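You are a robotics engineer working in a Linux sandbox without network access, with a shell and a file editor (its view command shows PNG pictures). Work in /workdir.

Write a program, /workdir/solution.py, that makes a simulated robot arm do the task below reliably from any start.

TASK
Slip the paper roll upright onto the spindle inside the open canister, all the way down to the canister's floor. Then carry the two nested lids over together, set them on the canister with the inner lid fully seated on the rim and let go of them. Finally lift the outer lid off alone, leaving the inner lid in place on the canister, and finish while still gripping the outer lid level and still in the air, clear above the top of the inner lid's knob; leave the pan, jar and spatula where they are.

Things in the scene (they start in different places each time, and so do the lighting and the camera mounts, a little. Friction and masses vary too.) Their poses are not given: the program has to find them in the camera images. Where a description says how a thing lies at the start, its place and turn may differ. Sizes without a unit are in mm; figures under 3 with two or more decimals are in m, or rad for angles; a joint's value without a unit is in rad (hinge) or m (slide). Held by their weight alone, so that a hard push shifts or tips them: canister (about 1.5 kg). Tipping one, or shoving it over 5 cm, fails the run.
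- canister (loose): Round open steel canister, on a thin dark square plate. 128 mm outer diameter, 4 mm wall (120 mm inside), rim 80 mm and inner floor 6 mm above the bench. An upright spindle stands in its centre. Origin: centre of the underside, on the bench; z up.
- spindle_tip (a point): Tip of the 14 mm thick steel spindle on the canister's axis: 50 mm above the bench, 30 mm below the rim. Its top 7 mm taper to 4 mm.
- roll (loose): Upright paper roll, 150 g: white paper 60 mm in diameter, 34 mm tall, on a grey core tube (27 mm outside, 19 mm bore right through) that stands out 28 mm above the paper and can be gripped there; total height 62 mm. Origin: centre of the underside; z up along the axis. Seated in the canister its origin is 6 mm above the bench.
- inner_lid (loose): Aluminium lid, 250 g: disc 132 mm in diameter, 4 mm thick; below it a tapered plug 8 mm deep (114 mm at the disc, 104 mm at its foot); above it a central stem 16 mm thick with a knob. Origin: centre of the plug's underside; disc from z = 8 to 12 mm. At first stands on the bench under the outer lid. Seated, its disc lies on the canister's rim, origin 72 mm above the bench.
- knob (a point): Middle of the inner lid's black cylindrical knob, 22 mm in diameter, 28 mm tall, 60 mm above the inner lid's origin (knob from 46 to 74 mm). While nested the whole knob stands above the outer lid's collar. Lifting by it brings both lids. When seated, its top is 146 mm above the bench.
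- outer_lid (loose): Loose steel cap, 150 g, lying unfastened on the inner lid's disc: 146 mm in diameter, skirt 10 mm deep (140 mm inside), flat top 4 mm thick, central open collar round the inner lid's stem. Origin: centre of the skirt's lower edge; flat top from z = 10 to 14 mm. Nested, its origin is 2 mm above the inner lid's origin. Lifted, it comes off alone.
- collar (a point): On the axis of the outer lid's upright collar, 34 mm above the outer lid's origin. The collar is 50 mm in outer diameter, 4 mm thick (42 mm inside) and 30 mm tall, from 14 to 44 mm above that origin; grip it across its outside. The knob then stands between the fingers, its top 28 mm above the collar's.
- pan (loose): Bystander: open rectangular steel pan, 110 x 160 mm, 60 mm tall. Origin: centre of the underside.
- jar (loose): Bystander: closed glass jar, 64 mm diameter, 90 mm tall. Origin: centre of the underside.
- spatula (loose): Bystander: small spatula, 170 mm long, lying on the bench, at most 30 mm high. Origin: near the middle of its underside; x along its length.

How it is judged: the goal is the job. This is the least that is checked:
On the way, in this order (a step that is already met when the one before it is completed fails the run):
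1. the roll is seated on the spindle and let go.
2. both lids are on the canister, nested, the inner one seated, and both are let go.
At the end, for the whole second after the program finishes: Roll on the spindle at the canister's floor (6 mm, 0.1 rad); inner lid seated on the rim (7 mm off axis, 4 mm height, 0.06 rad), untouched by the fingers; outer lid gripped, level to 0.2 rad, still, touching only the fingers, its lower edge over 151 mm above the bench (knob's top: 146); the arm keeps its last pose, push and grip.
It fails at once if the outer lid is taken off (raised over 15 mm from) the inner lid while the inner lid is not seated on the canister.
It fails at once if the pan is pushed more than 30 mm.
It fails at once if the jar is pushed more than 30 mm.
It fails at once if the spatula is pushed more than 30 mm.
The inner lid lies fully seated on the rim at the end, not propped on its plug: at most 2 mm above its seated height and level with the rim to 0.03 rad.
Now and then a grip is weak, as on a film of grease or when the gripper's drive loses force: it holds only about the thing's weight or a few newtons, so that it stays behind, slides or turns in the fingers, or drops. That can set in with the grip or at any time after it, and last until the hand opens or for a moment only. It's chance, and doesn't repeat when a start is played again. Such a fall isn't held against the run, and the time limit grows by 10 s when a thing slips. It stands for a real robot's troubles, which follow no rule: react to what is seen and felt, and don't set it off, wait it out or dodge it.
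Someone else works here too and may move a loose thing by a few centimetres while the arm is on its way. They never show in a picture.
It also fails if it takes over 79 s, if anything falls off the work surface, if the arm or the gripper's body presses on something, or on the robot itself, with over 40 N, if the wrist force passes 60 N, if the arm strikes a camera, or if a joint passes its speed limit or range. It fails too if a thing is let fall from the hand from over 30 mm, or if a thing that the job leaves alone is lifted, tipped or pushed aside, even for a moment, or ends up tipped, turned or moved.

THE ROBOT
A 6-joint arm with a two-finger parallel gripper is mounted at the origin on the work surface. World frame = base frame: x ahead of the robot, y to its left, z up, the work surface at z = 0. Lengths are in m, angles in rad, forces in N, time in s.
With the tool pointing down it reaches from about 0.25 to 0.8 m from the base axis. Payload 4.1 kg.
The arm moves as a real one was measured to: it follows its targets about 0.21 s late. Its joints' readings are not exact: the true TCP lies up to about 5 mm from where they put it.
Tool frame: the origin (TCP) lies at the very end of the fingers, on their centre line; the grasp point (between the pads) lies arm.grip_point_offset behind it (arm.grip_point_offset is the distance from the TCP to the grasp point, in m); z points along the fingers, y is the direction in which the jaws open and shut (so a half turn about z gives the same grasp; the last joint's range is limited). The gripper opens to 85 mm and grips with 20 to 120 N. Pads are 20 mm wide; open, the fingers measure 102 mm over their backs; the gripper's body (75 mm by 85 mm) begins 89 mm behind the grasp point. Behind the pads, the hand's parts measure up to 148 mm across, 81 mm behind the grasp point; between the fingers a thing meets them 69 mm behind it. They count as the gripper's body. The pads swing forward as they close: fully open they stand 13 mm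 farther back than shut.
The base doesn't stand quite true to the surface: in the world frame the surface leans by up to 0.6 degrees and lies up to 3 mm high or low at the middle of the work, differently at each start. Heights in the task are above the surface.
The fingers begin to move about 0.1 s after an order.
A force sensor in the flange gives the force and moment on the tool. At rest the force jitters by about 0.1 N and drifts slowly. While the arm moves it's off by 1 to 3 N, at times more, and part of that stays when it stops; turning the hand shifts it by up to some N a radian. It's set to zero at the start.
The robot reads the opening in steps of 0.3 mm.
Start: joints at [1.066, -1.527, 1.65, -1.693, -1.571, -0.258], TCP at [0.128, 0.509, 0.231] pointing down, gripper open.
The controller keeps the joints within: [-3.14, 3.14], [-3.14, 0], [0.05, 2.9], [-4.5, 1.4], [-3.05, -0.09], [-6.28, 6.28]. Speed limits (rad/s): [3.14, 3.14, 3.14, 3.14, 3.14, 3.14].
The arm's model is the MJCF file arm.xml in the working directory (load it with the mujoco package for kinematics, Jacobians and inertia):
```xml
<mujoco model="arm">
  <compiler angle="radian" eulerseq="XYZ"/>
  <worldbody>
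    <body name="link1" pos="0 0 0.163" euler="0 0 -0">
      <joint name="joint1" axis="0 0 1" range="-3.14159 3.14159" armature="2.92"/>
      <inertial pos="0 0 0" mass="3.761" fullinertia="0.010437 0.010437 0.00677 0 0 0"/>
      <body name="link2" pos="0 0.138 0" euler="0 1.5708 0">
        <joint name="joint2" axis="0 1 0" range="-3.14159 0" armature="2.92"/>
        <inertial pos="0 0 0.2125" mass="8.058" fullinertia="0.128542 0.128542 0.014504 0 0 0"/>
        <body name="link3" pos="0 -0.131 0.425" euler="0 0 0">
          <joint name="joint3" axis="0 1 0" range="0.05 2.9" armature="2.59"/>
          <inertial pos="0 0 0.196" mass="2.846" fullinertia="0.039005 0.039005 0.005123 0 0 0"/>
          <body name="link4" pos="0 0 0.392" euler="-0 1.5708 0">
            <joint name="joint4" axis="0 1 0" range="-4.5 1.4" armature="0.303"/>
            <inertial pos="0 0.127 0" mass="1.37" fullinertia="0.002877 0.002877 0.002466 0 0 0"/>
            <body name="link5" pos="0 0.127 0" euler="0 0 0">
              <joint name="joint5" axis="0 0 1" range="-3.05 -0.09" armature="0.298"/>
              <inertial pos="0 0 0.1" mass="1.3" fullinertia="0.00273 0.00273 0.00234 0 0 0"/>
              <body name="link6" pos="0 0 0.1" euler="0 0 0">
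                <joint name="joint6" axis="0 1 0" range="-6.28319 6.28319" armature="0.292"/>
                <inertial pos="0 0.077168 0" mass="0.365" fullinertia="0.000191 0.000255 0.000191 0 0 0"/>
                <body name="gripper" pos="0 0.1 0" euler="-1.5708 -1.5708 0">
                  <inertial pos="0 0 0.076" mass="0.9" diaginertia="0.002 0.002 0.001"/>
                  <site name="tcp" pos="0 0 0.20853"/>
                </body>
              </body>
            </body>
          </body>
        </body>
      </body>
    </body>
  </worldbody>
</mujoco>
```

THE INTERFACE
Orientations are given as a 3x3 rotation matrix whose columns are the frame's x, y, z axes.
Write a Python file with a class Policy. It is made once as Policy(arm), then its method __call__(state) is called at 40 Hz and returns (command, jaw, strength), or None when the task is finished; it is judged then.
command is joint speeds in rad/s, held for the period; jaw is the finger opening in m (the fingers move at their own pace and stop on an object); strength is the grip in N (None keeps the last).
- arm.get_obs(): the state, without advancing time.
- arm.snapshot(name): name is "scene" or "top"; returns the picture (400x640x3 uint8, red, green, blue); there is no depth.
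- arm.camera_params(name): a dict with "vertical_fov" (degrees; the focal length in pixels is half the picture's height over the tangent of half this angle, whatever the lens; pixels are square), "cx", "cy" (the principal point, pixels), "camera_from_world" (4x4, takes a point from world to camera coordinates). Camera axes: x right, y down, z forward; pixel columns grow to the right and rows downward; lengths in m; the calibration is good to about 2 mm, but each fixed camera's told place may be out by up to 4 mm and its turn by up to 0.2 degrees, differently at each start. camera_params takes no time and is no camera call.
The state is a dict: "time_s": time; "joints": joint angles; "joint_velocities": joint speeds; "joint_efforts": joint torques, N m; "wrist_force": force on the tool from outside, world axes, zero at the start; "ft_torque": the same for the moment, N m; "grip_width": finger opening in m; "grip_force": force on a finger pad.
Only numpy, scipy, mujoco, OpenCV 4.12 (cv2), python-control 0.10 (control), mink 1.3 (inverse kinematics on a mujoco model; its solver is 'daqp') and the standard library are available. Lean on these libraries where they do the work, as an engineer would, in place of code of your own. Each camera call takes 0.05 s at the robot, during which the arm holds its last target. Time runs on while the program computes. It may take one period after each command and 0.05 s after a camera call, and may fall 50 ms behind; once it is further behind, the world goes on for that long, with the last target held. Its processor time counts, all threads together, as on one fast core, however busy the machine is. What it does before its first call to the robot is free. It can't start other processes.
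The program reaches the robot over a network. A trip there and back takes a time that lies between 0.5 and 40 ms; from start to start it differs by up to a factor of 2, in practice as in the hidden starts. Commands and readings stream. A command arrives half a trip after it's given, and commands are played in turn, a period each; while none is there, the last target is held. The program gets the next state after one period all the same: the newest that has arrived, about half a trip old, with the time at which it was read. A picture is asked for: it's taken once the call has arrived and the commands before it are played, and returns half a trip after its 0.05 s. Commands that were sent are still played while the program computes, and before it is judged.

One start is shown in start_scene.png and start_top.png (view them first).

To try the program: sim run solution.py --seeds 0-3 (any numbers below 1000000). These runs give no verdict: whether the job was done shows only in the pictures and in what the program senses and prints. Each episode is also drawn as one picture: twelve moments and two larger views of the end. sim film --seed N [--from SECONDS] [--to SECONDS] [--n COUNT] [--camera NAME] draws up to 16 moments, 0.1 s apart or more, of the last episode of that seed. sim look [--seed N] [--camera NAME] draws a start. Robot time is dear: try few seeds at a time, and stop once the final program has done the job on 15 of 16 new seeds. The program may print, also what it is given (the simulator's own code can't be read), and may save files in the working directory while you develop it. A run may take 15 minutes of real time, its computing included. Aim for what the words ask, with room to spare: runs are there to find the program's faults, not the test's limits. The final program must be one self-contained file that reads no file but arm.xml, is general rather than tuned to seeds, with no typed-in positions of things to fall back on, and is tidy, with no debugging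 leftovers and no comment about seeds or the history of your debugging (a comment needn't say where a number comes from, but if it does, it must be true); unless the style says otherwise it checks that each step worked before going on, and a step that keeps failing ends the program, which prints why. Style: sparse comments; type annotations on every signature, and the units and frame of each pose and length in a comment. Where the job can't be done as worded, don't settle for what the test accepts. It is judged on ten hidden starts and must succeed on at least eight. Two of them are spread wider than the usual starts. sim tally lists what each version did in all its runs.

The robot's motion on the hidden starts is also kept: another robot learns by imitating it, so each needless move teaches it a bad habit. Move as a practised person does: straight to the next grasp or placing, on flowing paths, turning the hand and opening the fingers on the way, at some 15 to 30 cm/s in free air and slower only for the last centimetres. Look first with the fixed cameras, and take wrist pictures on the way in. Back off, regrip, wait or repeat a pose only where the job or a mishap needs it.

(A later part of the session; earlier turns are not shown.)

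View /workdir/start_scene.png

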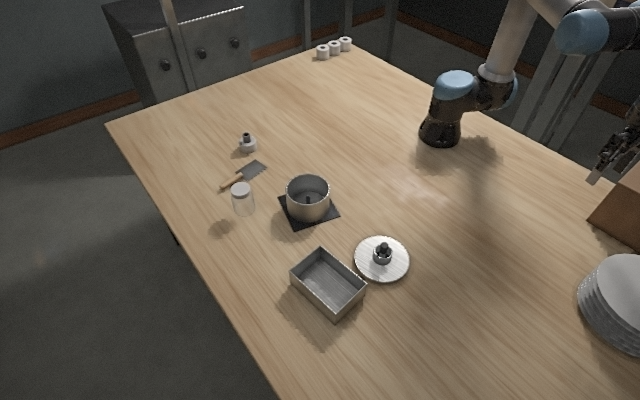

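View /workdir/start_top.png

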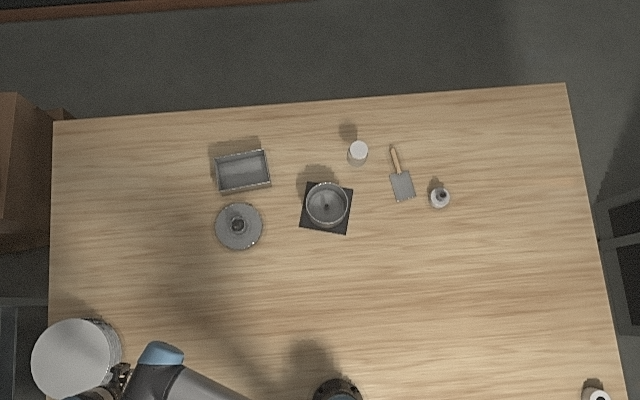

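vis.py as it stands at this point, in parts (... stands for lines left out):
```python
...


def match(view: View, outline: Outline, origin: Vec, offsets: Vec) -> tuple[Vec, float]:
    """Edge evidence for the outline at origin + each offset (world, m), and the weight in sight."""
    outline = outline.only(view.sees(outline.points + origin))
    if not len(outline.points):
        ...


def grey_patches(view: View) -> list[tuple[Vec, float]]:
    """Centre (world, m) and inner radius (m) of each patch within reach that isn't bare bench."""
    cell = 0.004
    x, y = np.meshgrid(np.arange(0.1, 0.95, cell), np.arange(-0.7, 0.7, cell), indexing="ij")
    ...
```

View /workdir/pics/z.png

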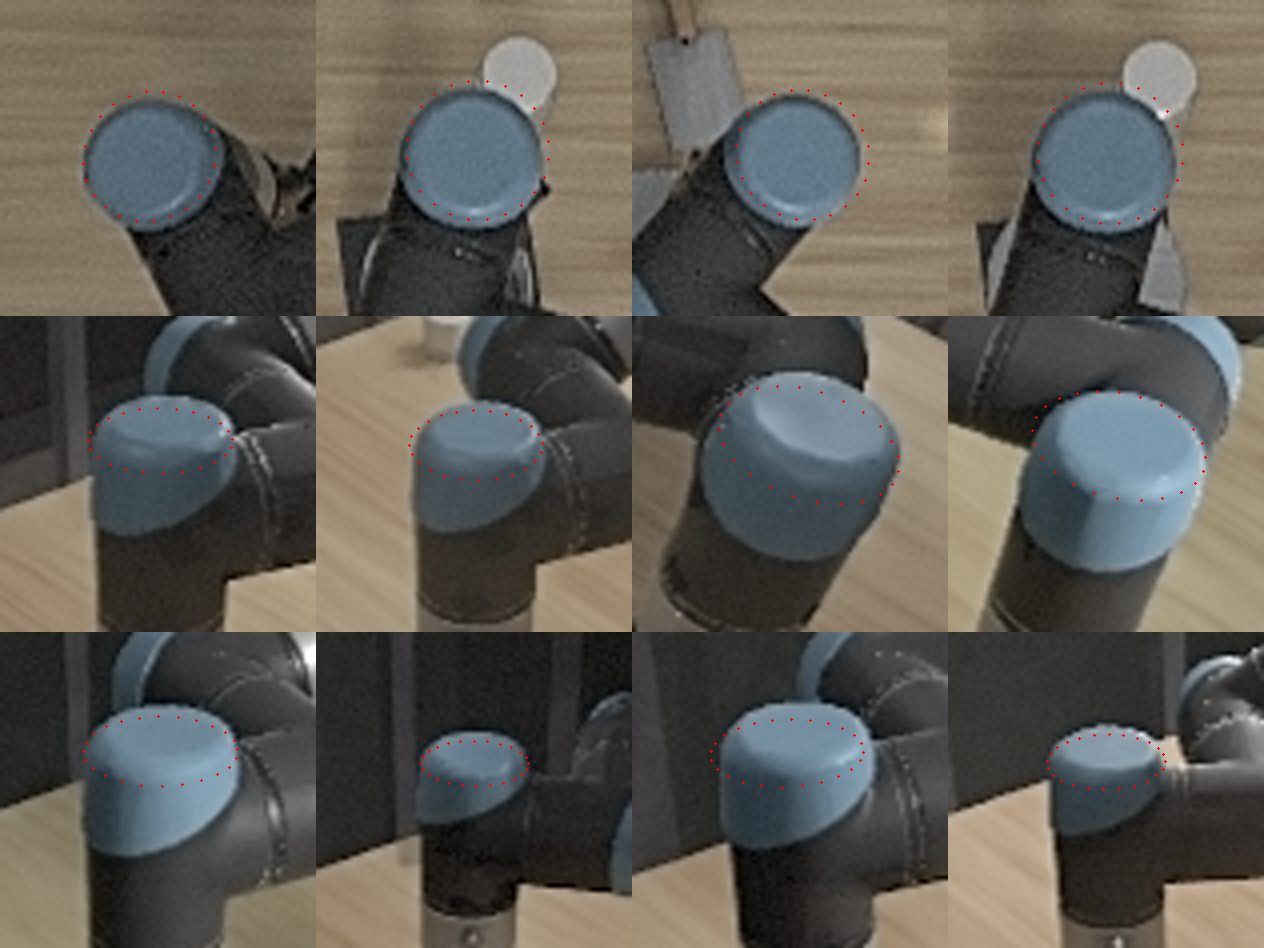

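```bash
cd /workdir; cat > solution.py <<'E'
"""Seats the roll and the nested lids in the canister, then lifts the outer lid off.

Things are found by fitting their known outlines to picture edges. Their places are kept as the
top camera gives them; the arm's wrist cap, seen by the same camera, ties those to the joints'
readings. The scene camera follows them while the arm hides them from above.

Lengths are in m, angles in rad, forces in N. Points and offsets are in the world frame, unless
given from a thing's origin.
"""
from __future__ import annotations

from collections import deque
from dataclasses import dataclass, field
from typing import Any, Callable, Generator

import cv2
import mink
import mujoco
import numpy as np
from scipy.spatial.transform import Rotation

Vec = np.ndarray
Steps = Generator[None, None, Any]
cv2.setNumThreads(1)

DT = 0.025  # s
EXPOSURE = 0.05  # s
FAST, RISE, NEAR, THREAD, TOUCH = 0.28, 0.22, 0.08, 0.03, 0.015  # m/s
RIM, SPINDLE_TIP = 0.080, 0.050  # m above the bench
CARRY = 0.114  # m, underside of a carried thing above the bench
COLLAR_GRIP = 0.097  # m, TCP above the bench with the lids seated
OUTER_LIFT = 0.105  # m
LEVER = 0.25  # m, from the force sensor to the underside of a held thing
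GRIP = 25.0  # N
ATTEMPTS = 4
UP = np.array([0.0, 0.0, 1.0])
LEVEL = np.array([1.0, 1.0, 0.0])
NO_TURN = np.zeros(1)
PLATE_TURNS = np.arange(-6, 6) * np.pi / 24


class Mishap(Exception):
    """A step did not work."""


def span(offset: Vec) -> float:
    """Level length of a world offset, m."""
    return float(np.hypot(offset[0], offset[1]))


class View:
    """One picture with its camera and the arm's pose when it was taken."""

    def __init__(self, image: Vec, params: dict[str, Any], arm: ArmPose) -> None:
        self.arm = arm
        pose = np.asarray(params["camera_from_world"])
        focal = image.shape[0] / 2 / np.tan(np.radians(params["vertical_fov"]) / 2)
        self.matrix = np.array([[focal, 0, params["cx"]], [0, focal, params["cy"]], [0, 0, 1]]) @ pose[:3]
        self.eye = -pose[:3, :3].T @ pose[:3, 3]  # world, m
        self.blockers = arm.spheres
        rgb = cv2.GaussianBlur(image.astype(np.float32), (0, 0), 0.7)
        light = cv2.cvtColor(rgb, cv2.COLOR_RGB2GRAY)
        warmth = rgb[..., 0] - rgb[..., 2]
        self.tint = warmth / (rgb[..., 0] + rgb[..., 2] + 10)
        middle = np.s_[130:330:4, 200:480:4]
        self.bench_tint = float(np.percentile(self.tint[middle], 60))
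        self.slopes = cv2.merge([cv2.Sobel(m / float(np.percentile(m[middle], 60)), cv2.CV_32F, dx, 1 - dx,
                                           scale=0.125) for m in (light, warmth) for dx in (1, 0)])

    def project(self, points: Vec) -> Vec:
        """World points (..., 3), m, to pixels (..., 2)."""
        h = points @ self.matrix[:, :3].T + self.matrix[:, 3]
        return h[..., :2] / h[..., 2:]

    def sees(self, points: Vec) -> Vec:
        """Which world points (n, 3), m, no blocker hides."""
        rays = points - self.eye
        reach = np.linalg.norm(rays, axis=1, keepdims=True)
        centres = self.blockers[:, :3] - self.eye
        along = (rays / reach) @ centres.T
        miss = (centres ** 2).sum(1) - along ** 2
        return ~((miss < self.blockers[:, 3] ** 2) & (along < reach)).any(1)


@dataclass
class Outline:
    """Edge points of a thing, in m from its origin."""
    points: Vec
    outward: Vec
    tangent: Vec
    weights: Vec  # per point, for: darker inside, any step in brightness, less warm inside

    def __add__(self, other: Outline) -> Outline:
        return Outline(*(np.vstack(pair) for pair in zip(vars(self).values(), vars(other).values())))

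    def only(self, keep: Vec) -> Outline:
        return Outline(*(part[keep] for part in vars(self).values()))

    def behind(self, eye: Vec, radius: float, low: float, high: float) -> Outline:
        """Drops the points that a cylinder on the z axis hides from eye; all in m from the origin."""
        rays = eye - self.points
        enter, leave = np.sort([np.maximum((z - self.points[:, 2]) / rays[:, 2], 0) for z in (low, high)], 0)
        nearest = -(self.points[:, :2] * rays[:, :2]).sum(1) / (rays[:, :2] ** 2).sum(1)
        closest = self.points[:, :2] + np.clip(nearest, enter, leave)[:, None] * rays[:, :2]
        return self.only((np.linalg.norm(closest, axis=1) > radius) | (leave == 0))


def ring(radius: float, height: float, count: int, weights: tuple[float, ...]) -> Outline:
    """A circle round the z axis; m from the origin."""
    turn = (np.arange(count) + 0.5) * 2 * np.pi / count
    outward = np.column_stack([np.cos(turn), np.sin(turn), np.zeros(count)])
    return Outline(radius * outward + height * UP, outward, np.cross(UP, outward), np.tile(weights, (count, 1)))


def cylinder(eye: Vec, radius: float, low: float, high: float, count: int,
             weights: tuple[float, ...]) -> Outline:
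    """Silhouette from eye of a cylinder on the z axis; all in m from the origin."""
    ends = ring(radius, high, count, weights)
    ends.points[(ends.outward @ eye > 0) == (eye[2] > low), 2] = low
    n = int((high - low) * span(eye) / np.linalg.norm(eye) * count / (2 * np.pi * radius))
    heights = np.tile(low + (high - low) * (np.arange(n) + 0.5) / max(n, 1), 2)
    outward = np.repeat([np.cross(eye, UP), np.cross(UP, eye)], n, axis=0) / span(eye)
    return ends + Outline(radius * outward + heights[:, None] * UP, outward, np.tile(UP, (2 * n, 1)),
                          np.tile(weights, (2 * n, 1)))


# A shape gives the outline for a camera at eye (m from the thing's origin) and a turn about z (rad).
Shape = Callable[[Vec, float], Outline]


def roll_outline(eye: Vec, paper_weights: tuple[float, ...]) -> Outline:
    paper = cylinder(eye, 0.030, 0.0, 0.034, 40, paper_weights).behind(eye, 0.015, 0.0345, 0.063)
    return paper + cylinder(eye, 0.0135, 0.034, 0.062, 20, (1, 0, 0)).behind(eye, 0.030, 0.0, 0.0335)


def roll_shape(eye: Vec, turn: float) -> Outline:
    return roll_outline(eye, (0, 0.3, 1))


def roll_on_steel_shape(eye: Vec, turn: float) -> Outline:
    return roll_outline(eye, (-0.5, 0.5, 0))


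def outer_lid_shape(eye: Vec, turn: float) -> Outline:
    return ring(0.073, 0.016, 72, (0, 0.4, 1)).behind(eye, 0.014, 0.046, 0.076)


def lids_shape(eye: Vec, turn: float) -> Outline:
    collar = ring(0.025, 0.046, 16, (0, 0.3, 0)).behind(eye, 0.013, 0.046, 0.076)
    return outer_lid_shape(eye, turn) + collar + cylinder(eye, 0.011, 0.048, 0.074, 12, (1, 0, 0))


def plate_shape(eye: Vec, turn: float) -> Outline:
    angles = np.repeat(turn + np.arange(4) * np.pi / 2, 18)
    outward = np.column_stack([np.cos(angles), np.sin(angles), np.zeros(angles.size)])
    tangent = np.cross(UP, outward)
    points = 0.075 * (outward + np.tile(np.linspace(-0.93, 0.93, 18), 4)[:, None] * tangent) + 0.001 * UP
    plate = Outline(points, outward, tangent, np.tile((1.0, 0, 0.3), (angles.size, 1)))
    return plate.behind(eye, 0.068, 0.0, RIM + 0.002)


def canister_shape(eye: Vec, turn: float) -> Outline:
    return plate_shape(eye, turn) + ring(0.060, RIM, 48, (0.7, 0, 0))


def wrist_cap_shape(eye: Vec, turn: float) -> Outline:
    """The blue cap above the tool, from the origin of link 6 with the tool pointing down."""
    return ring(0.037, 0.046, 48, (0, 0, 1))


def tilted(shape: Shape, lean: Vec) -> Shape:
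    """The shape turned about its origin by a world rotation vector, rad."""
    r = Rotation.from_rotvec(lean).as_matrix()

    def turned(eye: Vec, turn: float) -> Outline:
        o = shape(eye @ r, turn)
        return Outline(o.points @ r.T, o.outward @ r.T, o.tangent @ r.T, o.weights)
    return turned


def match(view: View, outline: Outline, origin: Vec, offsets: Vec) -> tuple[Vec, float]:
    """Edge evidence for the outline at origin + each offset (world, m), and the weight in sight."""
    outline = outline.only(view.sees(outline.points + origin))
    if not len(outline.points):
        return np.zeros(len(offsets)), 0.0
    points = outline.points + origin
    pixels = view.project(points)
    along, out = (view.project(points + 1e-3 * d) - pixels for d in (outline.tangent, outline.outward))
    normal = along[:, ::-1] * (1, -1) / np.linalg.norm(along, axis=1, keepdims=True)
    nx, ny = (normal.T * np.sign((normal * out).sum(1))).astype(np.float32)
    base = (points @ view.matrix[:, :3].T + view.matrix[:, 3]).astype(np.float32)
    shift = (offsets @ view.matrix[:, :3].T).astype(np.float32)
    u, v, w = (shift[:, k, None] + base[:, k] for k in range(3))
    slopes = cv2.remap(view.slopes, u / w, v / w, cv2.INTER_LINEAR)
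    light = slopes[..., 0] * nx + slopes[..., 1] * ny
    warmth = slopes[..., 2] * nx + slopes[..., 3] * ny
    light /= np.abs(light) + 0.08
    warmth /= np.abs(warmth) + 0.2
    dark, step, cool = outline.weights.T.astype(np.float32)
    return light @ dark + np.abs(light) @ step + warmth @ cool, float(np.abs(outline.weights).sum())


@dataclass
class Fit:
    score: float  # mean edge evidence, below 1
    origin: Vec  # world, m
    turn: float = 0.0  # rad about z
    lean: Vec = field(default_factory=lambda: np.zeros(3))  # world rotation vector from upright, rad


def best_of(fits: list[Fit]) -> Fit:
    return max(fits, key=lambda f: f.score, default=Fit(-1.0, np.zeros(3)))


def fit(views: list[View], shape: Shape, guess: Vec, reach: float, turns: Vec = NO_TURN,
        passes: int = 3) -> Fit:
    """Best place for a shape level with guess (world, m) and within reach (m), trying turns (rad)."""
    best = Fit(0.0, guess)
    for half, step in ((reach, 0.003), (0.003, 0.001), (0.001, 0.00033))[:passes]:
        n = round(half / step)
        offsets = step * np.mgrid[-n:n + 1, -n:n + 1, 0:1].reshape(3, -1).T
        fits = []
        for turn in turns:
            found = [match(v, shape(v.eye - best.origin, turn), best.origin, offsets) for v in views]
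            scores = sum(f[0] for f in found) / (sum(f[1] for f in found) + 5.0)
            fits.append(Fit(float(scores.max()), best.origin + offsets[scores.argmax()], float(turn)))
        best = best_of(fits)
        if len(turns) > 1:
            turns = best.turn + (turns[1] - turns[0]) * np.array([-0.4, 0.0, 0.4])
    return best


def fit_stereo(top: View, scene: View, shape: Shape, guess: Vec, bias: Vec, reach: float, passes: int = 3) -> Fit:
    """Like fit, but finds the height too. bias is the scene camera's offset from the top's (world, m)."""
    above = fit([top], shape, guess, reach, passes=passes)
    down = (above.origin - top.eye) / (top.eye - above.origin)[2]
    offsets = -np.arange(-reach, reach, 0.002 if passes == 1 else 0.0005)[:, None] * down
    origin = above.origin + bias
    scores, weight = match(scene, shape(scene.eye - origin, 0.0), origin, offsets)
    return Fit((above.score + scores.max() / (weight + 5.0)) / 2, above.origin + offsets[scores.argmax()])


def fit_fallen(top: View, scene: View, shape: Shape, centre: Vec, bias: Vec, most_tilt: float) -> Fit:
    """Pose of a thing lying near centre (world, m), tilted by up to most_tilt (rad)."""
    def trial(lean: Vec, guess: Vec, reach: float, passes: int) -> Fit:
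        found = fit_stereo(top, scene, tilted(shape, lean), guess, bias, reach, passes)
        return Fit(found.score, found.origin, lean=lean)

    step = most_tilt / 6
    leans = step * np.mgrid[-6:7, -6:7, 0:1].reshape(3, -1).T
    best = best_of([trial(lean, centre, 0.06, 1) for lean in leans if span(lean) <= most_tilt * 1.05])
    for size in step / np.array([2, 2, 4]):
        changes = size * np.mgrid[-1:2, -1:2, 0:1].reshape(3, -1).T
        best = best_of([trial(best.lean + change, best.origin, 0.012, 3) for change in changes])
    return best


def grey_patches(view: View) -> list[tuple[Vec, float]]:
    """Centre (world, m) and inner radius (m) of each patch within reach that isn't bare bench."""
    cell = 0.004
    x, y = np.meshgrid(np.arange(0.1, 0.95, cell), np.arange(-0.7, 0.7, cell), indexing="ij")
    pixels = view.project(np.dstack([x, y, np.full_like(x, 0.025)])).astype(np.float32)
    tint = cv2.remap(view.tint, pixels, None, cv2.INTER_LINEAR, borderValue=1.0)
    grey = cv2.morphologyEx((tint < 0.72 * view.bench_tint).astype(np.uint8), cv2.MORPH_CLOSE, np.ones((3, 3)))
    depth = cv2.GaussianBlur(cv2.distanceTransform(grey, cv2.DIST_L2, 5), (0, 0), 1.0) * cell
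    peaks = (depth >= cv2.dilate(depth, np.ones((11, 11)))) & (depth > 0.010)
    peaks &= (np.hypot(x, y) > 0.22) & (np.hypot(x, y) < 0.85)
    return [(np.array([a, b, 0.0]), float(r)) for a, b, r in zip(x[peaks], y[peaks], depth[peaks])]


@dataclass
class ArmPose:
    """The arm by its joints' readings; world, m."""
    tcp: Vec
    wrist: Vec  # origin of link 6
    spheres: Vec  # (n, 4) centres and radii that cover the arm


class Motion:
    """Follows a queue of straight legs, rounding their corners with a moving average.

    A pose is the TCP's world position (m), then the hand's attitude: its yaw and its lean from
    straight down (x and y of a world rotation vector), in rad.
    """

    def __init__(self, joints: Vec) -> None:
        model = mujoco.MjModel.from_xml_path("arm.xml")
        self.target = mink.Configuration(model, joints)
        self.measured = mink.Configuration(model, joints)
        self.task = mink.FrameTask("tcp", "site", position_cost=1.0, orientation_cost=0.5)
        self.limits = [mink.ConfigurationLimit(model),
                       mink.VelocityLimit(model, {f"joint{i}": 2.2 for i in range(1, 7)})]
        axes = self.measured.data.site_xmat[0].reshape(3, 3)
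        self.lead = np.r_[self.tcp, np.arctan2(axes[1, 0], axes[0, 0]), 0.0, 0.0]
        self.window = np.sqrt(np.hanning(24)[1:-1])
        self.window /= self.window.sum()
        self.trail = np.tile(self.lead, (len(self.window), 1))
        self.legs: list[tuple[Vec, float]] = []
        self.descent = 0.0  # m/s

    @property
    def pose(self) -> Vec:
        return self.window @ self.trail

    @property
    def tcp(self) -> Vec:
        """Measured TCP; world, m."""
        return self.measured.data.site_xpos[0].copy()

    @property
    def end(self) -> Vec:
        """The pose at the end of the path."""
        return self.legs[-1][0] if self.legs else self.lead

    def within(self, distance: float) -> bool:
        """Whether the TCP has come within distance (m) of the end of the path."""
        return not self.legs and bool(np.linalg.norm(self.tcp - self.lead[:3]) < distance)

    def go(self, point: Vec, speed: float, attitude: Vec | None = None) -> None:
        """Queues a leg to point (world, m) at speed (m/s), turning to attitude on the way."""
        self.legs.append((np.r_[point, self.end[3:] if attitude is None else attitude], speed))

    def cross_to(self, point: Vec, height: float, attitude: Vec | None = None) -> None:
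        """Queues a way to above point (world, m) on which the TCP is at least height (world z, m) up."""
        if self.end[2] < height:
            self.go(np.r_[self.end[:2], height], RISE)
        self.go(np.r_[point[:2], height], FAST, attitude)

    def halt(self, point: Vec | None = None) -> None:
        """Drops the path and stays at the commanded pose, or at point (world, m)."""
        self.lead = self.pose
        if point is not None:
            self.lead[:3] = point
        self.trail[:] = self.lead
        self.legs.clear()

    def shift(self, delta: Vec, at_once: bool = False) -> None:
        """Moves the hand by delta (world, m), and the rest of the path by its level part."""
        self.lead[:3] += delta
        for goal, _ in self.legs:
            goal[:2] += delta[:2]
        if at_once:
            self.trail[:, :3] += delta

    def step(self) -> Vec:
        """Advances one period; returns joint speeds, rad/s."""
        time, before = DT, self.pose
        while self.legs and time > 0:
            goal, speed = self.legs[0]
            gap = goal - self.lead
            needed = max(np.linalg.norm(gap[:3]) / speed, abs(gap[3]) / 1.5, span(gap[4:]) / 0.7, 1e-9)
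            if needed <= time:
                self.legs.pop(0)
            self.lead = self.lead + gap * min(1.0, time / needed)
            time -= needed
        self.trail = np.vstack([self.trail[1:], self.lead])
        pose = self.pose
        self.descent = (before[2] - pose[2]) / DT
        rotation = (mink.SO3.exp(np.r_[pose[4:], 0.0]) @ mink.SO3.from_z_radians(pose[3])
                    @ mink.SO3.from_x_radians(np.pi))
        self.task.set_target(mink.SE3.from_rotation_and_translation(rotation, pose[:3]))
        speeds = mink.solve_ik(self.target, [self.task], DT, "daqp", damping=1e-5, limits=self.limits)
        self.target.integrate_inplace(speeds, DT)
        return speeds

    def arm_pose(self, opening: float) -> ArmPose:
        """The measured arm with its jaws at opening, m."""
        data, tcp = self.measured.data, self.tcp
        links, (_, across, along) = data.xpos, data.site_xmat[0].reshape(3, 3).T
        elbow = links[3] + 0.131 * data.xmat[2].reshape(3, 3)[:, 1]
        rods = [(links[2], elbow, 0.065), (elbow, links[3], 0.065), (links[3], links[4], 0.055),
                (links[4], links[5], 0.052), (links[5], links[6], 0.048), (links[6], tcp - 0.13 * along, 0.048)]
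        for side in (across, -across):
            pad = tcp + (opening / 2 + 0.004) * side
            rods += [(pad - 0.008 * along, pad - 0.055 * along, 0.009),
                     (pad - 0.065 * along + 0.01 * side, tcp - 0.11 * along + 0.045 * side, 0.022)]
        spheres = np.vstack([np.column_stack([np.linspace(a, b, 8), np.full(8, r)]) for a, b, r in rods])
        return ArmPose(tcp, links[6].copy(), spheres)


@dataclass
class Thing:
    name: str
    shape: Shape
    grip_height: float = 0.0  # m, TCP above the origin
    grip_width: float = 0.0  # m
    height: float = 0.0  # m
    seat: float = 0.0  # m, origin above the bench when seated
    origin: Vec = field(default_factory=lambda: np.zeros(3))  # world by the top camera, m
    bias: Vec = field(default_factory=lambda: np.zeros(3))  # world, m: its place by the scene camera, less origin
    turn: float = 0.0  # rad about z


class Policy:
    def __init__(self, arm: Any) -> None:
        self.arm = arm
        self.state = arm.get_obs()
        self.motion = Motion(self.state["joints"])
        self.eye = np.linalg.inv(arm.camera_params("scene")["camera_from_world"])[:3, 3]  # world, m
        self.roll = Thing("roll", roll_shape, grip_height=0.044, grip_width=0.027, height=0.062, seat=0.006)
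        self.lids = Thing("lids", lids_shape, grip_height=0.056, grip_width=0.022, height=0.074, seat=0.072)
        self.canister = Thing("canister", plate_shape)
        self.jaw = 0.06  # m
        self.held_width: float | None = None  # m
        self.arm_error = np.zeros(3)  # world, m: the hand by the top camera, less by the joints
        self.hang = np.zeros(3)  # world, m: the held thing's origin, less the hand's place
        self.wrenches: deque[Vec] = deque(maxlen=10)
        self.pad_forces: deque[float] = deque(maxlen=3)
        self.steps = self.job()

    def __call__(self, state: dict[str, Any]) -> tuple[Vec, float, float] | None:
        self.state = state
        self.motion.measured.update(state["joints"])
        self.wrenches.append(np.r_[state["wrist_force"], state["ft_torque"]])
        self.pad_forces.append(state["grip_force"])
        try:
            next(self.steps)
        except StopIteration:
            return None
        except Mishap as why:
            print(f"Giving up: {why}")
            return None
        return self.motion.step(), self.jaw, GRIP

    # Seeing

    def look(self, camera: str) -> View:
        before = self.state
        image = self.arm.snapshot(camera)
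        after = self.state = self.arm.get_obs()
        back = EXPOSURE / max(after["time_s"] - before["time_s"], EXPOSURE)
        self.motion.measured.update(after["joints"] + back * (before["joints"] - after["joints"]))
        arm = self.motion.arm_pose(after["grip_width"])
        self.motion.measured.update(after["joints"])
        return View(image, self.arm.camera_params(camera), arm)

    def survey(self, thing: Thing, top: View, scene: View) -> bool:
        """Looks for a thing standing anywhere on the bench."""
        square = thing is self.canister
        shape, turns = (canister_shape, PLATE_TURNS) if square else (thing.shape, NO_TURN)
        best = best_of([fit([top, scene], shape, centre, 0.021, turns) for centre, radius in grey_patches(top)
                        if (radius < 0.05 if thing is self.roll else radius > 0.04)])
        turns = best.turn + np.array([-0.03, 0.0, 0.03]) if square else NO_TURN
        above, aslant = (fit([view], thing.shape, best.origin, 0.012, turns) for view in (top, scene))
        dbg('survey', thing.name, above.origin, aslant.origin - above.origin, best.score, above.score, aslant.score)
        if above.score + aslant.score < 0.62:
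            return False
        thing.origin, thing.bias, thing.turn = above.origin, aslant.origin - above.origin, aslant.turn
        return True

    def track(self, thing: Thing, scene: View) -> Vec:
        """Updates a standing thing's place; returns how far it has moved (world, m)."""
        guess = thing.origin + thing.bias
        found = fit([scene], thing.shape, guess, 0.006, np.array([thing.turn]))
        if found.score < 0.4:
            turns = thing.turn + PLATE_TURNS if thing is self.canister else NO_TURN
            anywhere = fit([scene], thing.shape, guess, 0.075, turns)
            if anywhere.score > found.score + 0.02:
                found = anywhere
        dbg('track', thing.name, found.origin - guess, found.score)
        if found.score < 0.25:
            raise Mishap(f"lost sight of the {thing.name}")
        thing.origin, thing.turn = found.origin - thing.bias, found.turn
        return found.origin - guess

    def sight_arm(self, top: View) -> None:
        """Measures the arm's error from its wrist cap."""
        blockers, top.blockers = top.blockers, top.blockers[:0]
        cap = fit([top], wrist_cap_shape, top.arm.wrist, 0.018)
        top.blockers = blockers
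        dbg('cap', cap.origin - top.arm.wrist, cap.score)
        if cap.score > 0.25:
            self.arm_error = cap.origin - top.arm.wrist

    def sight_line(self, point: Vec) -> Vec:
        """Level unit vector from point (world, m) to the scene camera."""
        return (self.eye - point) * LEVEL / span(self.eye - point)

    def lids_on_rim(self) -> Fit:
        """The lids on the canister; the fit's origin is their offset from its axis (world, m)."""
        scene = self.look("scene")
        self.track(self.canister, scene)
        seat = self.canister.origin + self.canister.bias + self.lids.seat * UP
        found = fit([scene], lids_shape, seat, 0.045)
        dbg('on rim', found.origin - seat, found.score)
        return Fit(found.score, found.origin - seat)

    # Moving and feeling

    def until(self, done: Callable[[], bool], limit: float = 8.0) -> Steps:
        """Carries on until done, for at most limit seconds, watching the grip."""
        deadline = self.state["time_s"] + limit
        while not done():
            if self.state["time_s"] > deadline:
                raise Mishap("the arm or the fingers did not arrive")
            yield
            if self.held_width is not None and self.state["grip_width"] < self.held_width - 0.008:
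                self.held_width = None
                raise Mishap("the load slipped out of the fingers")

    def wait(self, seconds: float) -> Steps:
        end = self.state["time_s"] + seconds
        yield from self.until(lambda: self.state["time_s"] >= end)

    def lower(self, done: Callable[[], bool]) -> Steps:
        """Follows the path until done, stopping if the hand comes down on something."""
        rest = np.mean(self.wrenches, axis=0)[2]
        yield from self.until(lambda: done() or self.wrenches[-1][2] - rest > 10.0)
        if not done():
            self.motion.halt(self.motion.tcp + 0.004 * UP)
            raise Mishap("the hand met something on its way down")

    def set_down(self, press: float) -> Steps:
        """Follows the path down, giving way sideways, until the load bears press (N) squarely."""
        motion, rest = self.motion, np.mean(self.wrenches, axis=0)

        def landed() -> bool:
            wrench = self.wrenches[-1] - rest
            # The moment shows a sideways force with less noise than the force reading does.
            side = np.array([-wrench[4], wrench[3], 0.0]) / LEVER
            if wrench[2] > press + min(span(side), 10.0):
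                dbg('landed', motion.tcp + self.arm_error + self.hang - self.canister.origin, side)
                motion.halt(motion.tcp)
                return True
            excess = span(side) - 0.8
            if excess > 0:
                give = side / span(side) * min(0.004 * excess, 0.012)
                motion.shift((give + motion.descent * min(excess / 3, 0.8) * UP) * DT, at_once=True)
            return motion.within(0.001)
        yield from self.until(landed)

    def close_on(self, width: float) -> Steps:
        """Grips a part of the given width, m."""
        self.jaw = 0.0
        yield from self.wait(0.2)
        widths = deque([1.0], maxlen=3)

        def stopped() -> bool:
            widths.append(self.state["grip_width"])
            return np.ptp(widths) < 0.0005
        yield from self.until(stopped, 2.0)
        dbg('closed', widths[-1], self.state['grip_force'])
        if not -0.006 < widths[-1] - width < 0.004:
            raise Mishap(f"the fingers closed to {widths[-1] * 1e3:.0f} mm, not {width * 1e3:.0f} mm")
        self.held_width = widths[-1]

    def release(self, opening: float) -> Steps:
        """Opens the fingers to opening (m); returns once they are off the load."""
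        clear = min(self.state["grip_width"] + 0.010, opening - 0.003)
        self.held_width, self.jaw = None, opening
        yield from self.until(lambda: self.state["grip_width"] > clear, 2.0)

    def grip_weak(self) -> bool:
        return max(self.pad_forces) < 0.45 * GRIP

    def put_back(self, point: Vec, opening: float) -> Steps:
        """Returns a badly held load to where the TCP took it (world, m) and opens to opening (m)."""
        motion = self.motion
        motion.halt(motion.tcp)
        if motion.tcp[2] > point[2] + 0.035:
            motion.go(point + 0.03 * UP, 0.15)
        motion.go(point, THREAD)
        yield from self.lower(lambda: motion.tcp[2] < point[2] + 0.03)
        yield from self.set_down(5.0)
        yield from self.release(opening)
        raise Mishap("the grip was too weak")

    def pick(self, thing: Thing) -> Steps:
        """Grips an upright thing and starts it towards the canister."""
        motion = self.motion
        # The jaws stand square to the scene camera, so that it sees the thing between them.
        line = self.sight_line((thing.origin + self.canister.origin) / 2)
        attitude = np.array([np.arctan2(line[1], line[0]), 0.0, 0.0])
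        self.jaw = 0.06
        for _ in range(ATTEMPTS):
            goal = thing.origin - self.arm_error
            hover = goal + (thing.height + 0.03) * UP
            if span(motion.end[:3] - goal) > 0.01:
                motion.cross_to(goal, hover[2] + (0.035 if span(motion.end[:3] - goal) > 0.07 else 0.0), attitude)
            if motion.end[2] > hover[2]:
                motion.go(hover, 0.16, attitude)
            motion.go(goal + thing.grip_height * UP, NEAR, attitude)
            yield from self.lower(lambda: motion.pose[2] < hover[2] and span(motion.tcp - goal) < 0.012)
            self.sight_arm(self.look("top"))
            moved = self.track(thing, self.look("scene"))
            if span(moved) < 0.008:
                break
            motion.halt()
        else:
            raise Mishap(f"the {thing.name} would not stay put")
        motion.shift(thing.origin - self.arm_error - goal)
        yield from self.lower(lambda: motion.within(0.004))
        yield from self.close_on(thing.grip_width)
        scene = self.look("scene")
        self.track(thing, scene)
        taken = scene.arm.tcp
        self.hang = thing.origin - taken - self.arm_error
        dbg('HANG', thing.name, 'lat', np.cross(line, self.hang)[2], 'depth', line @ self.hang); REC('grasp', thing.origin, line)
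        motion.cross_to(self.canister.origin - self.hang - self.arm_error, CARRY - self.hang[2])
        yield from self.until(lambda: self.grip_weak() or motion.pose[2] > motion.end[2] - 0.03)
        if self.grip_weak():
            yield from self.put_back(taken, 0.05)

    def line_up(self, thing: Thing, legs: list[tuple[float, float]], trust_depth: bool) -> Steps:
        """Brings the held thing onto the canister's axis and starts it down legs, each the height of
        its origin above the bench (m) and a speed (m/s)."""
        motion, canister = self.motion, self.canister
        for _ in range(ATTEMPTS):
            goal = canister.origin - self.hang - self.arm_error
            if span(motion.end[:3] - goal) > 0.005 or motion.end[2] < goal[2] + RIM + 0.015:
                motion.cross_to(goal, goal[2] + RIM + 0.026)
            for height, speed in [(RIM + 0.014, 0.06)] + legs:
                motion.go(goal + height * UP, speed)
            yield from self.until(lambda: motion.pose[2] < goal[2] + RIM + 0.017 and motion.descent > 0
                                  and span(motion.tcp - goal) < 0.008)
            top, scene = self.look("top"), self.look("scene")
            self.sight_arm(top)
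            if span(self.track(canister, scene)) < 0.006:
                break
            motion.halt()
        else:
            raise Mishap("the canister would not stay put")
        expected = scene.arm.tcp + self.arm_error + self.hang + canister.bias
        seen = fit([scene], roll_on_steel_shape if thing is self.roll else lids_shape, expected, 0.021)
        error, line = seen.origin - expected, self.sight_line(goal)
        depth = error @ line
        dbg('HOVER', thing.name, 'lat', np.cross(line, error)[2], 'depth', depth, seen.score, 'z', expected[2], 'gap', (scene.arm.tcp - goal)[:2])
        if thing is self.lids:
            e2 = top.arm.tcp + self.arm_error + self.hang; f2 = fit([top], outer_lid_shape, e2, 0.015)
            dbg('TOPLID lat', np.cross(line, f2.origin - e2)[2], 'depth', line @ (f2.origin - e2), f2.score)
        REC(thing.name, expected, canister.origin + canister.bias)
        if not trust_depth:
            # Along the line of sight, an offset looks the same as a slide down the fingers.
            error -= (depth - np.clip(0.5 * depth, -0.002, 0.002)) * line
        if seen.score < 0.2:
            error *= 0.0
        motion.shift((canister.origin - self.hang - self.arm_error - error - goal) * LEVEL)

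    # The job

    def seat_roll(self, attempt: int) -> Steps:
        motion, roll = self.motion, self.roll
        if self.held_width is None:
            yield from self.pick(roll)
        legs = [(SPINDLE_TIP + 0.016, NEAR), (roll.seat + 0.012, THREAD), (roll.seat - 0.016, TOUCH)]
        yield from self.line_up(roll, legs, trust_depth=attempt == 2)
        yield from self.lower(lambda: motion.tcp[2] + self.hang[2] < SPINDLE_TIP + 0.024)
        yield from self.set_down(5.0)
        if motion.tcp[2] + self.hang[2] > roll.seat + 0.022:
            raise Mishap("the roll missed the spindle")
        yield from self.release(0.06)

    def seat_lids(self, attempt: int) -> Steps:
        if self.held_width is None:
            yield from self.pick(self.lids)
        yield from self.line_up(self.lids, [(RIM + 0.008, THREAD), (self.lids.seat - 0.016, TOUCH)], attempt == 2)
        yield from self.set_down(6.0)
        if span(self.lids_on_rim().origin) > 0.007:
            raise Mishap("the lids stand on the rim, not in it")
        yield from self.release(0.072)
        found = self.lids_on_rim()
        if found.score < 0.25 or span(found.origin) > 0.007:
            raise Mishap("the lids did not stay seated")
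        self.lids.origin = self.canister.origin + found.origin + self.lids.seat * UP

    def lift_outer_lid(self, attempt: int) -> Steps:
        motion, lids = self.motion, self.lids
        grasp = (lids.origin - self.arm_error) * LEVEL + COLLAR_GRIP * UP
        if span(motion.end[:3] - grasp) > 0.008:
            motion.go(np.r_[grasp[:2], motion.end[2]], NEAR)
        if motion.end[2] > grasp[2] + 0.05:
            motion.go(grasp + 0.04 * UP, 0.16)
        motion.go(grasp, NEAR)
        yield from self.lower(lambda: motion.within(0.004))
        yield from self.close_on(0.050)
        motion.go(grasp + OUTER_LIFT * UP, 0.16)
        yield from self.until(lambda: self.grip_weak() or motion.within(0.0007))
        if self.grip_weak():
            yield from self.put_back(grasp, 0.072)
        expected = lids.origin + self.canister.bias + OUTER_LIFT * UP
        seen = fit([self.look("scene")], outer_lid_shape, expected, 0.03)
        dbg('lifted', seen.origin - expected, seen.score, self.sight_line(expected) @ (seen.origin - expected))
        if seen.score < 0.2 or self.sight_line(expected) @ (seen.origin - expected) > 0.007:
            yield from self.put_back(grasp, 0.072)

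    def find_again(self, thing: Thing) -> Steps:
        """Finds a thing that the hand missed or lost; returns whether it fell into its seat."""
        motion, canister = self.motion, self.canister
        yield from self.release(0.06)
        if span(motion.tcp - thing.origin) < 0.05 and not thing.origin[2]:
            yield from self.wait(0.2)
            scene = self.look("scene")
            if fit([scene], thing.shape, thing.origin + thing.bias, 0.06).score > 0.32:
                self.track(thing, scene)
                return False
        home, lost_at = thing.origin * LEVEL, motion.tcp * LEVEL
        for _ in range(2):
            bearing = min(np.arctan2(p[1], p[0]) for p in (motion.tcp, canister.origin)) - 0.6
            motion.cross_to(0.42 * np.array([np.cos(bearing), np.sin(bearing)]), 0.19, np.array([0.9, 0.0, 0.0]))
            yield from self.until(lambda: motion.within(0.01))
            top, scene = self.look("top"), self.look("scene")
            self.track(canister, scene)
            if self.survey(thing, top, scene):
                return False
            found = self.find_fallen(thing, top, scene, lost_at)
            if span(found.lean) < 0.15 and abs(found.origin[2] - thing.seat) < 0.012:
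                off_axis = span(found.origin - canister.origin)
                if thing is self.roll and off_axis < 0.008:
                    return True
                if thing is self.lids and off_axis < 0.05:
                    thing.origin, thing.bias = found.origin, canister.bias
                    return False
            yield from self.stand_up(thing, found, home)
            lost_at = home
        raise Mishap(f"cannot stand the {thing.name} up")

    def find_fallen(self, thing: Thing, top: View, scene: View, lost_at: Vec) -> Fit:
        """Pose of a thing that isn't standing on the bench, lost above lost_at (world, m)."""
        canister = self.canister
        if thing is self.lids:
            places = [(lids_shape, centre) for centre in (lost_at, 1.6 * lost_at - 0.6 * canister.origin)]
        else:
            places = [(roll_shape, centre) for centre, radius in grey_patches(top) if radius < 0.04]
            places = sorted(places, key=lambda place: span(place[1] - lost_at))[:3]
            places.append((roll_on_steel_shape, canister.origin))
        most_tilt = 0.8 if thing is self.lids else np.pi / 2
        fits = [fit_fallen(top, scene, shape, centre + 0.04 * UP, canister.bias, most_tilt) for shape, centre in places]
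        dbg('fallen', fits)
        found = best_of(fits)
        if found.score < 0.27:
            raise Mishap(f"cannot find the {thing.name}")
        return found

    def stand_up(self, thing: Thing, found: Fit, home: Vec) -> Steps:
        """Takes a fallen thing and sets it on the bench at home (world, m), upright or nearly so."""
        motion = self.motion
        tilt = span(found.lean)
        hinge = found.lean / max(tilt, 1e-6)
        # The jaws close along the hinge. A roll that is let go at a slant rocks onto its base.
        yaw = (np.arctan2(-hinge[0], hinge[1]) - motion.end[3] + np.pi / 2) % np.pi - np.pi / 2 + motion.end[3]
        first = min(tilt, 0.6 if thing is self.lids else 0.35)
        if thing is self.roll and span(found.origin - self.canister.origin) < 0.12:
            first = 0.0
        last = max(first - tilt, -0.65)
        axis, shaft = (Rotation.from_rotvec(angle * hinge).apply(UP) for angle in (tilt, first))
        grasp = found.origin + (thing.grip_height + 0.007) * axis - 0.008 * shaft - self.arm_error
        self.jaw = 0.048
        motion.cross_to(grasp + 0.06 * shaft, 0.19, np.r_[yaw, first * hinge[:2]])
        motion.go(grasp + 0.06 * shaft, 0.16)
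        motion.go(grasp, 0.04)
        yield from self.lower(lambda: motion.within(0.003))
        yield from self.close_on(thing.grip_width)
        motion.cross_to(home, 0.21, np.r_[yaw, last * hinge[:2]])
        motion.go(home + (thing.grip_height + 0.035) * UP, 0.16)
        motion.go(home + (thing.grip_height - 0.015) * UP, 0.025)
        yield from self.until(lambda: len(motion.legs) < 2 and motion.tcp[2] < thing.grip_height + 0.032)
        yield from self.set_down(5.0)
        yield from self.release(0.07)
        yield from self.wait(0.2)

    def job(self) -> Steps:
        top, scene = self.look("top"), self.look("scene")
        for thing in (self.canister, self.roll, self.lids):
            if not self.survey(thing, top, scene):
                raise Mishap(f"cannot find the {thing.name}")
        for step, thing in ((self.seat_roll, self.roll), (self.seat_lids, self.lids), (self.lift_outer_lid, None)):
            for attempt in range(ATTEMPTS + 1):
                try:
                    if attempt and self.held_width is None and (yield from self.recover(thing)):
                        break
                    yield from step(attempt)
                    break
                except Mishap as why:
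                    print(f"{step.__name__}: {why}")
                    self.motion.halt()
            else:
                raise Mishap(f"{step.__name__} keeps failing")

    def recover(self, thing: Thing | None) -> Steps:
        """Gets ready to try again with an empty hand; returns whether the step is done already."""
        if thing is not None:
            return (yield from self.find_again(thing))
        yield from self.release(0.072)
        yield from self.wait(0.3)
        found = self.lids_on_rim()
        if found.score < 0.25:
            raise Mishap("the outer lid is no longer on the canister")
        self.lids.origin = self.canister.origin + found.origin + self.lids.seat * UP
        return False
E
cat > mid.py <<'E'
_c = Policy.__call__
def _call(s, st):
    m = s.motion
    if not hasattr(s, '_mid') and s.held_width and np.linalg.norm(m.pose[:2]-m.tcp[:2]) > 0.055:
        s._mid = 1; s.state = st; e = s.arm_error.copy(); dbg('MID', m.pose[:2]-m.tcp[:2]); s.sight_arm(s.look('top')); s.arm_error = e; st = s.state
    return _c(s, st)
Policy.__call__ = _call
E
sed -i 's/cat $src logw.py/cat $src logw.py $EXTRA/' go.sh
EXTRA=mid.py ./go.sh solution.py 1 3; ./go.sh solution.py 2 7 8
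```

```text
seed 1: ran (20.47 s, 0.14 s of it while the program computed)
  peaks (forces smoothed over 0.04 s; joint_speed as a share of its limit): {'wrist_N': 17.0, 'joint_speed': 0.25}
  printed:
    0.10 survey canister [0.556 0.049 0.   ] [ 0.0067 -0.0023  0.    ] 0.5304 0.6466 0.6242
    0.10 survey roll [0.495  0.3463 0.    ] [ 0.0093 -0.0017  0.    ] 0.395 0.4413 0.4232
    0.10 survey lids [ 0.4793 -0.2013  0.    ] [ 0.0067 -0.002   0.    ] 0.4099 0.3826 0.4426
    2.32 cap [-0.0063  0.0037  0.    ] 0.4984
    2.37 track roll [0. 0. 0.] 0.4159
    3.57 closed 0.0244 25.7045
    3.62 track roll [-0.002  0.002  0.   ] 0.3854
    3.62 HANG roll lat 0.0029 depth -0.0005
    4.74 MID [ 0.011  -0.0548]
    4.79 cap [-0.0067  0.004   0.    ] 0.5019
    5.97 cap [-0.0063  0.0073  0.    ] 0.5019
    5.97 track canister [0. 0. 0.] 0.6199
    5.97 HOVER roll lat -0.0041 depth 0.0003 0.5642 z 0.1018 gap [-0.0008  0.0044]
    8.95 landed [-0.0033  0.0024  0.0057] [-1.7396 -0.9019  0.    ]
    11.07 cap [-0.0043  0.01    0.    ] 0.4974
    11.12 track lids [-0.001  0.     0.   ] 0.434
    12.38 closed 0.0197 26.9368
    12.43 track lids [ 0.0043 -0.002   0.    ] 0.4355
    12.43 HANG lids lat -0.0045 depth 0.0009
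    14.57 cap [-0.0063  0.0077  0.    ] 0.5151
    14.57 track canister [0. 0. 0.] 0.6177
    14.57 HOVER lids lat 0.0022 depth -0.0026 0.4221 z 0.1025 gap [-0.0014 -0.0044]
    14.57 TOPLID lat 0.0017 depth 0.0016 0.3566
    16.10 landed [ 0.0024 -0.0004  0.071 ] [-2.3253 -0.4968  0.    ]
    16.15 track canister [0. 0. 0.] 0.6115
    16.15 on rim [0.0007 0.0007 0.    ] 0.4251
    16.40 track canister [0. 0. 0.] 0.6098
    16.40 on rim [ 0.0013 -0.0013  0.    ] 0.4141
    17.62 closed 0.0471 27.6493
    19.18 lifted [0.005  0.0023 0.    ] 0.4147 0.005
seed 1 drawn, picture: /workdir/pics/film_20_1.png
1 run
seed 3: ran (25.3 s, 0.16 s of it while the program computed)
  peaks (forces smoothed over 0.04 s; joint_speed as a share of its limit): {'wrist_N': 21.23, 'joint_speed': 0.21}; upsets: ['roll was moved 25 mm at 1.7 s']
  printed:
    0.10 survey canister [0.5457 0.0083 0.    ] [0.0037 0.0043 0.    ] 0.4928 0.6066 0.5998
    0.10 survey roll [0.521  0.1983 0.    ] [0.0037 0.0057 0.    ] 0.4521 0.4819 0.4541
    0.10 survey lids [ 0.4717 -0.3643  0.    ] [0.0063 0.0117 0.    ] 0.3995 0.3843 0.4556
    2.68 cap [-0.0047 -0.001   0.    ] 0.4887
    2.73 track roll [-0.0123  0.0217  0.    ] 0.443
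    3.31 cap [-0.0047 -0.001   0.    ] 0.4863
    3.37 track roll [0.0003 0.0003 0.    ] 0.4427
    4.47 closed 0.0241 25.5524
    4.52 track roll [ 0.0013 -0.0017  0.    ] 0.3953
    4.52 HANG roll lat -0.002 depth -0.0005
    5.64 MID [ 0.0087 -0.0552]
    5.69 cap [-0.005  -0.0007  0.    ] 0.4624
    6.54 cap [-0.004   0.0007  0.    ] 0.5236
    6.54 track canister [ 0.0003 -0.0003  0.    ] 0.6053
    6.54 HOVER roll lat 0.0006 depth -0.0009 0.4937 z 0.1019 gap [-0.0006  0.0045]
    9.52 landed [0.0006 0.0001 0.0057] [-4.8752  1.0766  0.    ]
    12.07 cap [-0.0003  0.0017  0.    ] 0.5131
    12.12 track lids [0. 0. 0.] 0.4453
    13.37 closed 0.0193 26.469
    13.42 track lids [0.0013 0.     0.    ] 0.4391
    13.42 HANG lids lat -0.001 depth 0.0007
    seat_lids: the grip was too weak
    14.72 track lids [0.0003 0.0003 0.    ] 0.4373
    14.77 cap [-0.0003  0.0013  0.    ] 0.5139
    14.82 track lids [0. 0. 0.] 0.4387
    15.29 closed 0.0193 26.4381
    15.34 track lids [ 0.0003 -0.0007  0.    ] 0.4438
    15.34 HANG lids lat -0.0011 depth 0.0005
    17.93 cap [-0.004   0.0003  0.    ] 0.5277
    17.93 track canister [ 0.     -0.0003  0.    ] 0.6023
    17.93 HOVER lids lat -0.0002 depth 0.0069 0.4314 z 0.1017 gap [-0.0008 -0.0038]
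    17.93 TOPLID lat -0.0006 depth 0.003 0.282
    19.27 landed [-0.0017 -0.0015  0.0737] [-9.6406  0.0659  0.    ]
    19.32 track canister [0.0003 0.0003 0.    ] 0.6009
    19.32 on rim [0.0007 0.0017 0.    ] 0.4347
    19.57 track canister [0. 0. 0.] 0.6011
    19.57 on rim [0.0007 0.0017 0.    ] 0.4294
    20.82 closed 0.0475 26.0326
    lift_outer_lid: the grip was too weak
    22.12 track canister [0. 0. 0.] 0.6015
    22.12 on rim [0.002  0.0007 0.    ] 0.4167
    22.48 closed 0.0471 27.4633
    24.00 lifted [0.002  0.0007 0.    ] 0.3899 0.0018
seed 3 drawn, picture: /workdir/pics/film_21_3.png
1 run
seed 2: ran (25.45 s, 0.14 s of it while the program computed)
  peaks (forces smoothed over 0.04 s; joint_speed as a share of its limit): {'wrist_N': 21.46, 'joint_speed': 0.23}; upsets: ['roll was moved 19 mm at 1.8 s']
  printed:
    0.10 survey canister [0.5503 0.0633 0.    ] [-0.0047  0.0007  0.    ] 0.5347 0.6311 0.6208
    0.10 survey roll [0.4773 0.2767 0.    ] [-0.0053  0.002   0.    ] 0.4321 0.4292 0.4384
    0.10 survey lids [ 0.57 -0.24  0.  ] [-0.001   0.0087  0.    ] 0.409 0.3816 0.4552
    2.37 cap [-0.003   0.0007  0.    ] 0.4958
    2.42 track roll [ 0.0173 -0.0087  0.    ] 0.439
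    2.97 cap [-0.0027  0.0013  0.    ] 0.4982
    3.02 track roll [0. 0. 0.] 0.4405
    4.12 closed 0.0254 25.0411
    4.17 track roll [ 0.     -0.0003  0.    ] 0.383
    4.17 HANG roll lat -0.0002 depth -0.0004
    6.15 cap [-0.003   0.0037  0.    ] 0.488
    6.15 track canister [0. 0. 0.] 0.6154
    6.15 HOVER roll lat -0.0014 depth -0.0023 0.4558 z 0.1012 gap [-0.0009  0.0039]
    9.20 landed [-0.0004  0.0017  0.0046] [-7.0445  0.1061  0.    ]
    11.50 cap [-0.001   0.0053  0.    ] 0.5045
    11.55 track lids [-0.0003  0.001   0.    ] 0.4378
    12.80 closed 0.0193 26.7024
    12.85 track lids [ 0.003  -0.0023  0.    ] 0.4421
    12.85 HANG lids lat -0.0036 depth -0.0004
    seat_lids: the load slipped out of the fingers
    13.85 track lids [0.0003 0.     0.    ] 0.4451
    13.90 cap [-0.001  0.005  0.   ] 0.5059
    13.95 track lids [-0.0007  0.0003  0.    ] 0.4422
    15.50 closed 0.0193 26.6932
    15.55 track lids [ 0.0027 -0.0027  0.    ] 0.4414
    15.55 HANG lids lat -0.0035 depth -0.0008
    17.85 cap [-0.0027  0.0027  0.    ] 0.4961
    17.85 track canister [0. 0. 0.] 0.6114
    17.85 HOVER lids lat 0.0014 depth 0.0079 0.4373 z 0.1031 gap [ 0.0004 -0.005 ]
    17.85 TOPLID lat 0.0026 depth 0.0057 0.3037
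    19.40 landed [-0.0011 -0.005   0.0742] [-0.1334  1.1365  0.    ]
    19.45 track canister [0. 0. 0.] 0.601
    19.45 on rim [0.0007 0.0013 0.    ] 0.4275
    19.70 track canister [0. 0. 0.] 0.6088
    19.70 on rim [0.0013 0.     0.    ] 0.4351
    20.98 closed 0.0488 25.9178
    lift_outer_lid: the grip was too weak
    22.27 track canister [0. 0. 0.] 0.6045
    22.27 on rim [ 0.0023 -0.0013  0.    ] 0.4235
    22.62 closed 0.0488 26.1032
    24.15 lifted [ 0.0017 -0.001   0.    ] 0.4171 0.0003
seed 2 drawn, picture: /workdir/pics/film_22_2.png
1 run
seed 7: ran (21.34 s, 0.18 s of it while the program computed)
  peaks (forces smoothed over 0.04 s; joint_speed as a share of its limit): {'wrist_N': 13.28, 'joint_speed': 0.21}
  printed:
    0.10 survey canister [0.6543 0.0487 0.    ] [-0.004  0.001  0.   ] 0.5474 0.6394 0.5958
    0.10 survey roll [0.4247 0.2493 0.    ] [-0.0017  0.0017  0.    ] 0.4109 0.4068 0.4038
    0.10 survey lids [ 0.522  -0.3373  0.    ] [-0.0013  0.0067  0.    ] 0.4082 0.3988 0.44
    2.33 cap [-0.0067 -0.002   0.    ] 0.4817
    2.38 track roll [0. 0. 0.] 0.4028
    3.58 closed 0.0254 25.0624
    3.63 track roll [-0.0003  0.      0.    ] 0.3455
    3.63 HANG roll lat 0.0003 depth -0.0004
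    5.94 cap [-0.0063  0.002   0.    ] 0.5113
    5.94 track canister [0. 0. 0.] 0.6007
    5.94 HOVER roll lat -0.0044 depth -0.002 0.4361 z 0.1017 gap [-0.0033  0.0029]
    8.97 landed [-0.0033  0.0032  0.0049] [-3.6153  0.1482  0.    ]
    11.64 cap [-0.0023  0.004   0.    ] 0.5083
    11.69 track lids [0. 0. 0.] 0.4323
    12.92 closed 0.0193 26.7496
    12.97 track lids [ 0.004 -0.002  0.   ] 0.4309
    12.97 HANG lids lat -0.0043 depth 0.0003
    15.64 cap [-0.0063  0.002   0.    ] 0.5069
    15.64 track canister [0. 0. 0.] 0.5994
    15.64 HOVER lids lat -0.0003 depth 0.0069 0.3971 z 0.1022 gap [-0.0015 -0.0042]
    15.64 TOPLID lat 0.01 depth -0.0195 0.2738
    16.94 landed [-0.0015 -0.0023  0.0755] [-6.5707 -2.9676  0.    ]
    16.99 track canister [0. 0. 0.] 0.5926
    16.99 on rim [0.001  0.0007 0.    ] 0.3906
    17.24 track canister [0. 0. 0.] 0.5931
    17.24 on rim [0.001  0.0007 0.    ] 0.396
    18.52 closed 0.0475 26.5767
    20.04 lifted [ 0.0047 -0.002   0.    ] 0.3696 0.0009
seed 7 drawn, picture: /workdir/pics/film_23_7.png
1 run
seed 8: ran (22.1 s, 0.16 s of it while the program computed)
  peaks (forces smoothed over 0.04 s; joint_speed as a share of its limit): {'wrist_N': 28.4, 'joint_speed': 0.32}; upsets: ['roll was moved 16 mm at 3.3 s']
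  printed:
    0.10 survey canister [0.4247 0.1657 0.    ] [0.0053 0.0013 0.    ] 0.4437 0.6315 0.4734
    0.10 survey roll [ 0.494  -0.2443  0.    ] [ 0.006  -0.0003  0.    ] 0.4303 0.4451 0.4378
    0.10 survey lids [0.4213 0.3403 0.    ] [0.0057 0.0003 0.    ] 0.442 0.3798 0.5334
    3.86 cap [-0.004   0.0017  0.    ] 0.4964
    3.91 track roll [0.0083 0.01   0.    ] 0.4366
    4.31 cap [-0.004   0.0013  0.    ] 0.5034
    4.37 track roll [0.001 0.003 0.   ] 0.4456
    5.59 closed 0.0241 25.6578
    5.64 track roll [ 0.002  -0.0027  0.    ] 0.4027
    5.64 HANG roll lat -0.0031 depth -0.0007
    8.32 cap [-0.0057 -0.0017  0.    ] 0.4836
    8.32 track canister [0. 0. 0.] 0.4794
    8.32 HOVER roll lat 0.0025 depth 0.0011 0.3557 z 0.1016 gap [ 0.001  -0.0042]
    11.27 landed [ 0.0012 -0.0024  0.0061] [-6.9133 -1.0597  0.    ]
    13.09 cap [-0.0053 -0.003   0.    ] 0.4821
    13.14 track lids [ 0.0003 -0.0003  0.    ] 0.5267
    14.39 closed 0.0197 26.6595
    14.44 track lids [-0.0003  0.0007  0.    ] 0.5063
    14.44 HANG lids lat 0.0008 depth -0.0001
    16.27 cap [-0.0057 -0.0013  0.    ] 0.4854
    16.27 track canister [0.0007 0.0003 0.    ] 0.4746
    16.27 HOVER lids lat -0.0017 depth -0.0017 0.5025 z 0.1031 gap [-0.0001  0.005 ]
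    16.27 TOPLID lat -0.0132 depth -0.0074 0.3474
    17.72 landed [-0.0006  0.0018  0.0723] [-2.5656  0.471   0.    ]
    17.77 track canister [0. 0. 0.] 0.4713
    17.77 on rim [-0.0003  0.      0.    ] 0.5039
    18.02 track canister [0. 0. 0.] 0.4715
    18.02 on rim [0.001 0.    0.   ] 0.5124
    19.27 closed 0.0475 25.7373
    20.80 lifted [-0.0007 -0.0003  0.    ] 0.4692 -0.0007
seed 8 drawn, picture: /workdir/pics/film_24_8.png
1 run
```

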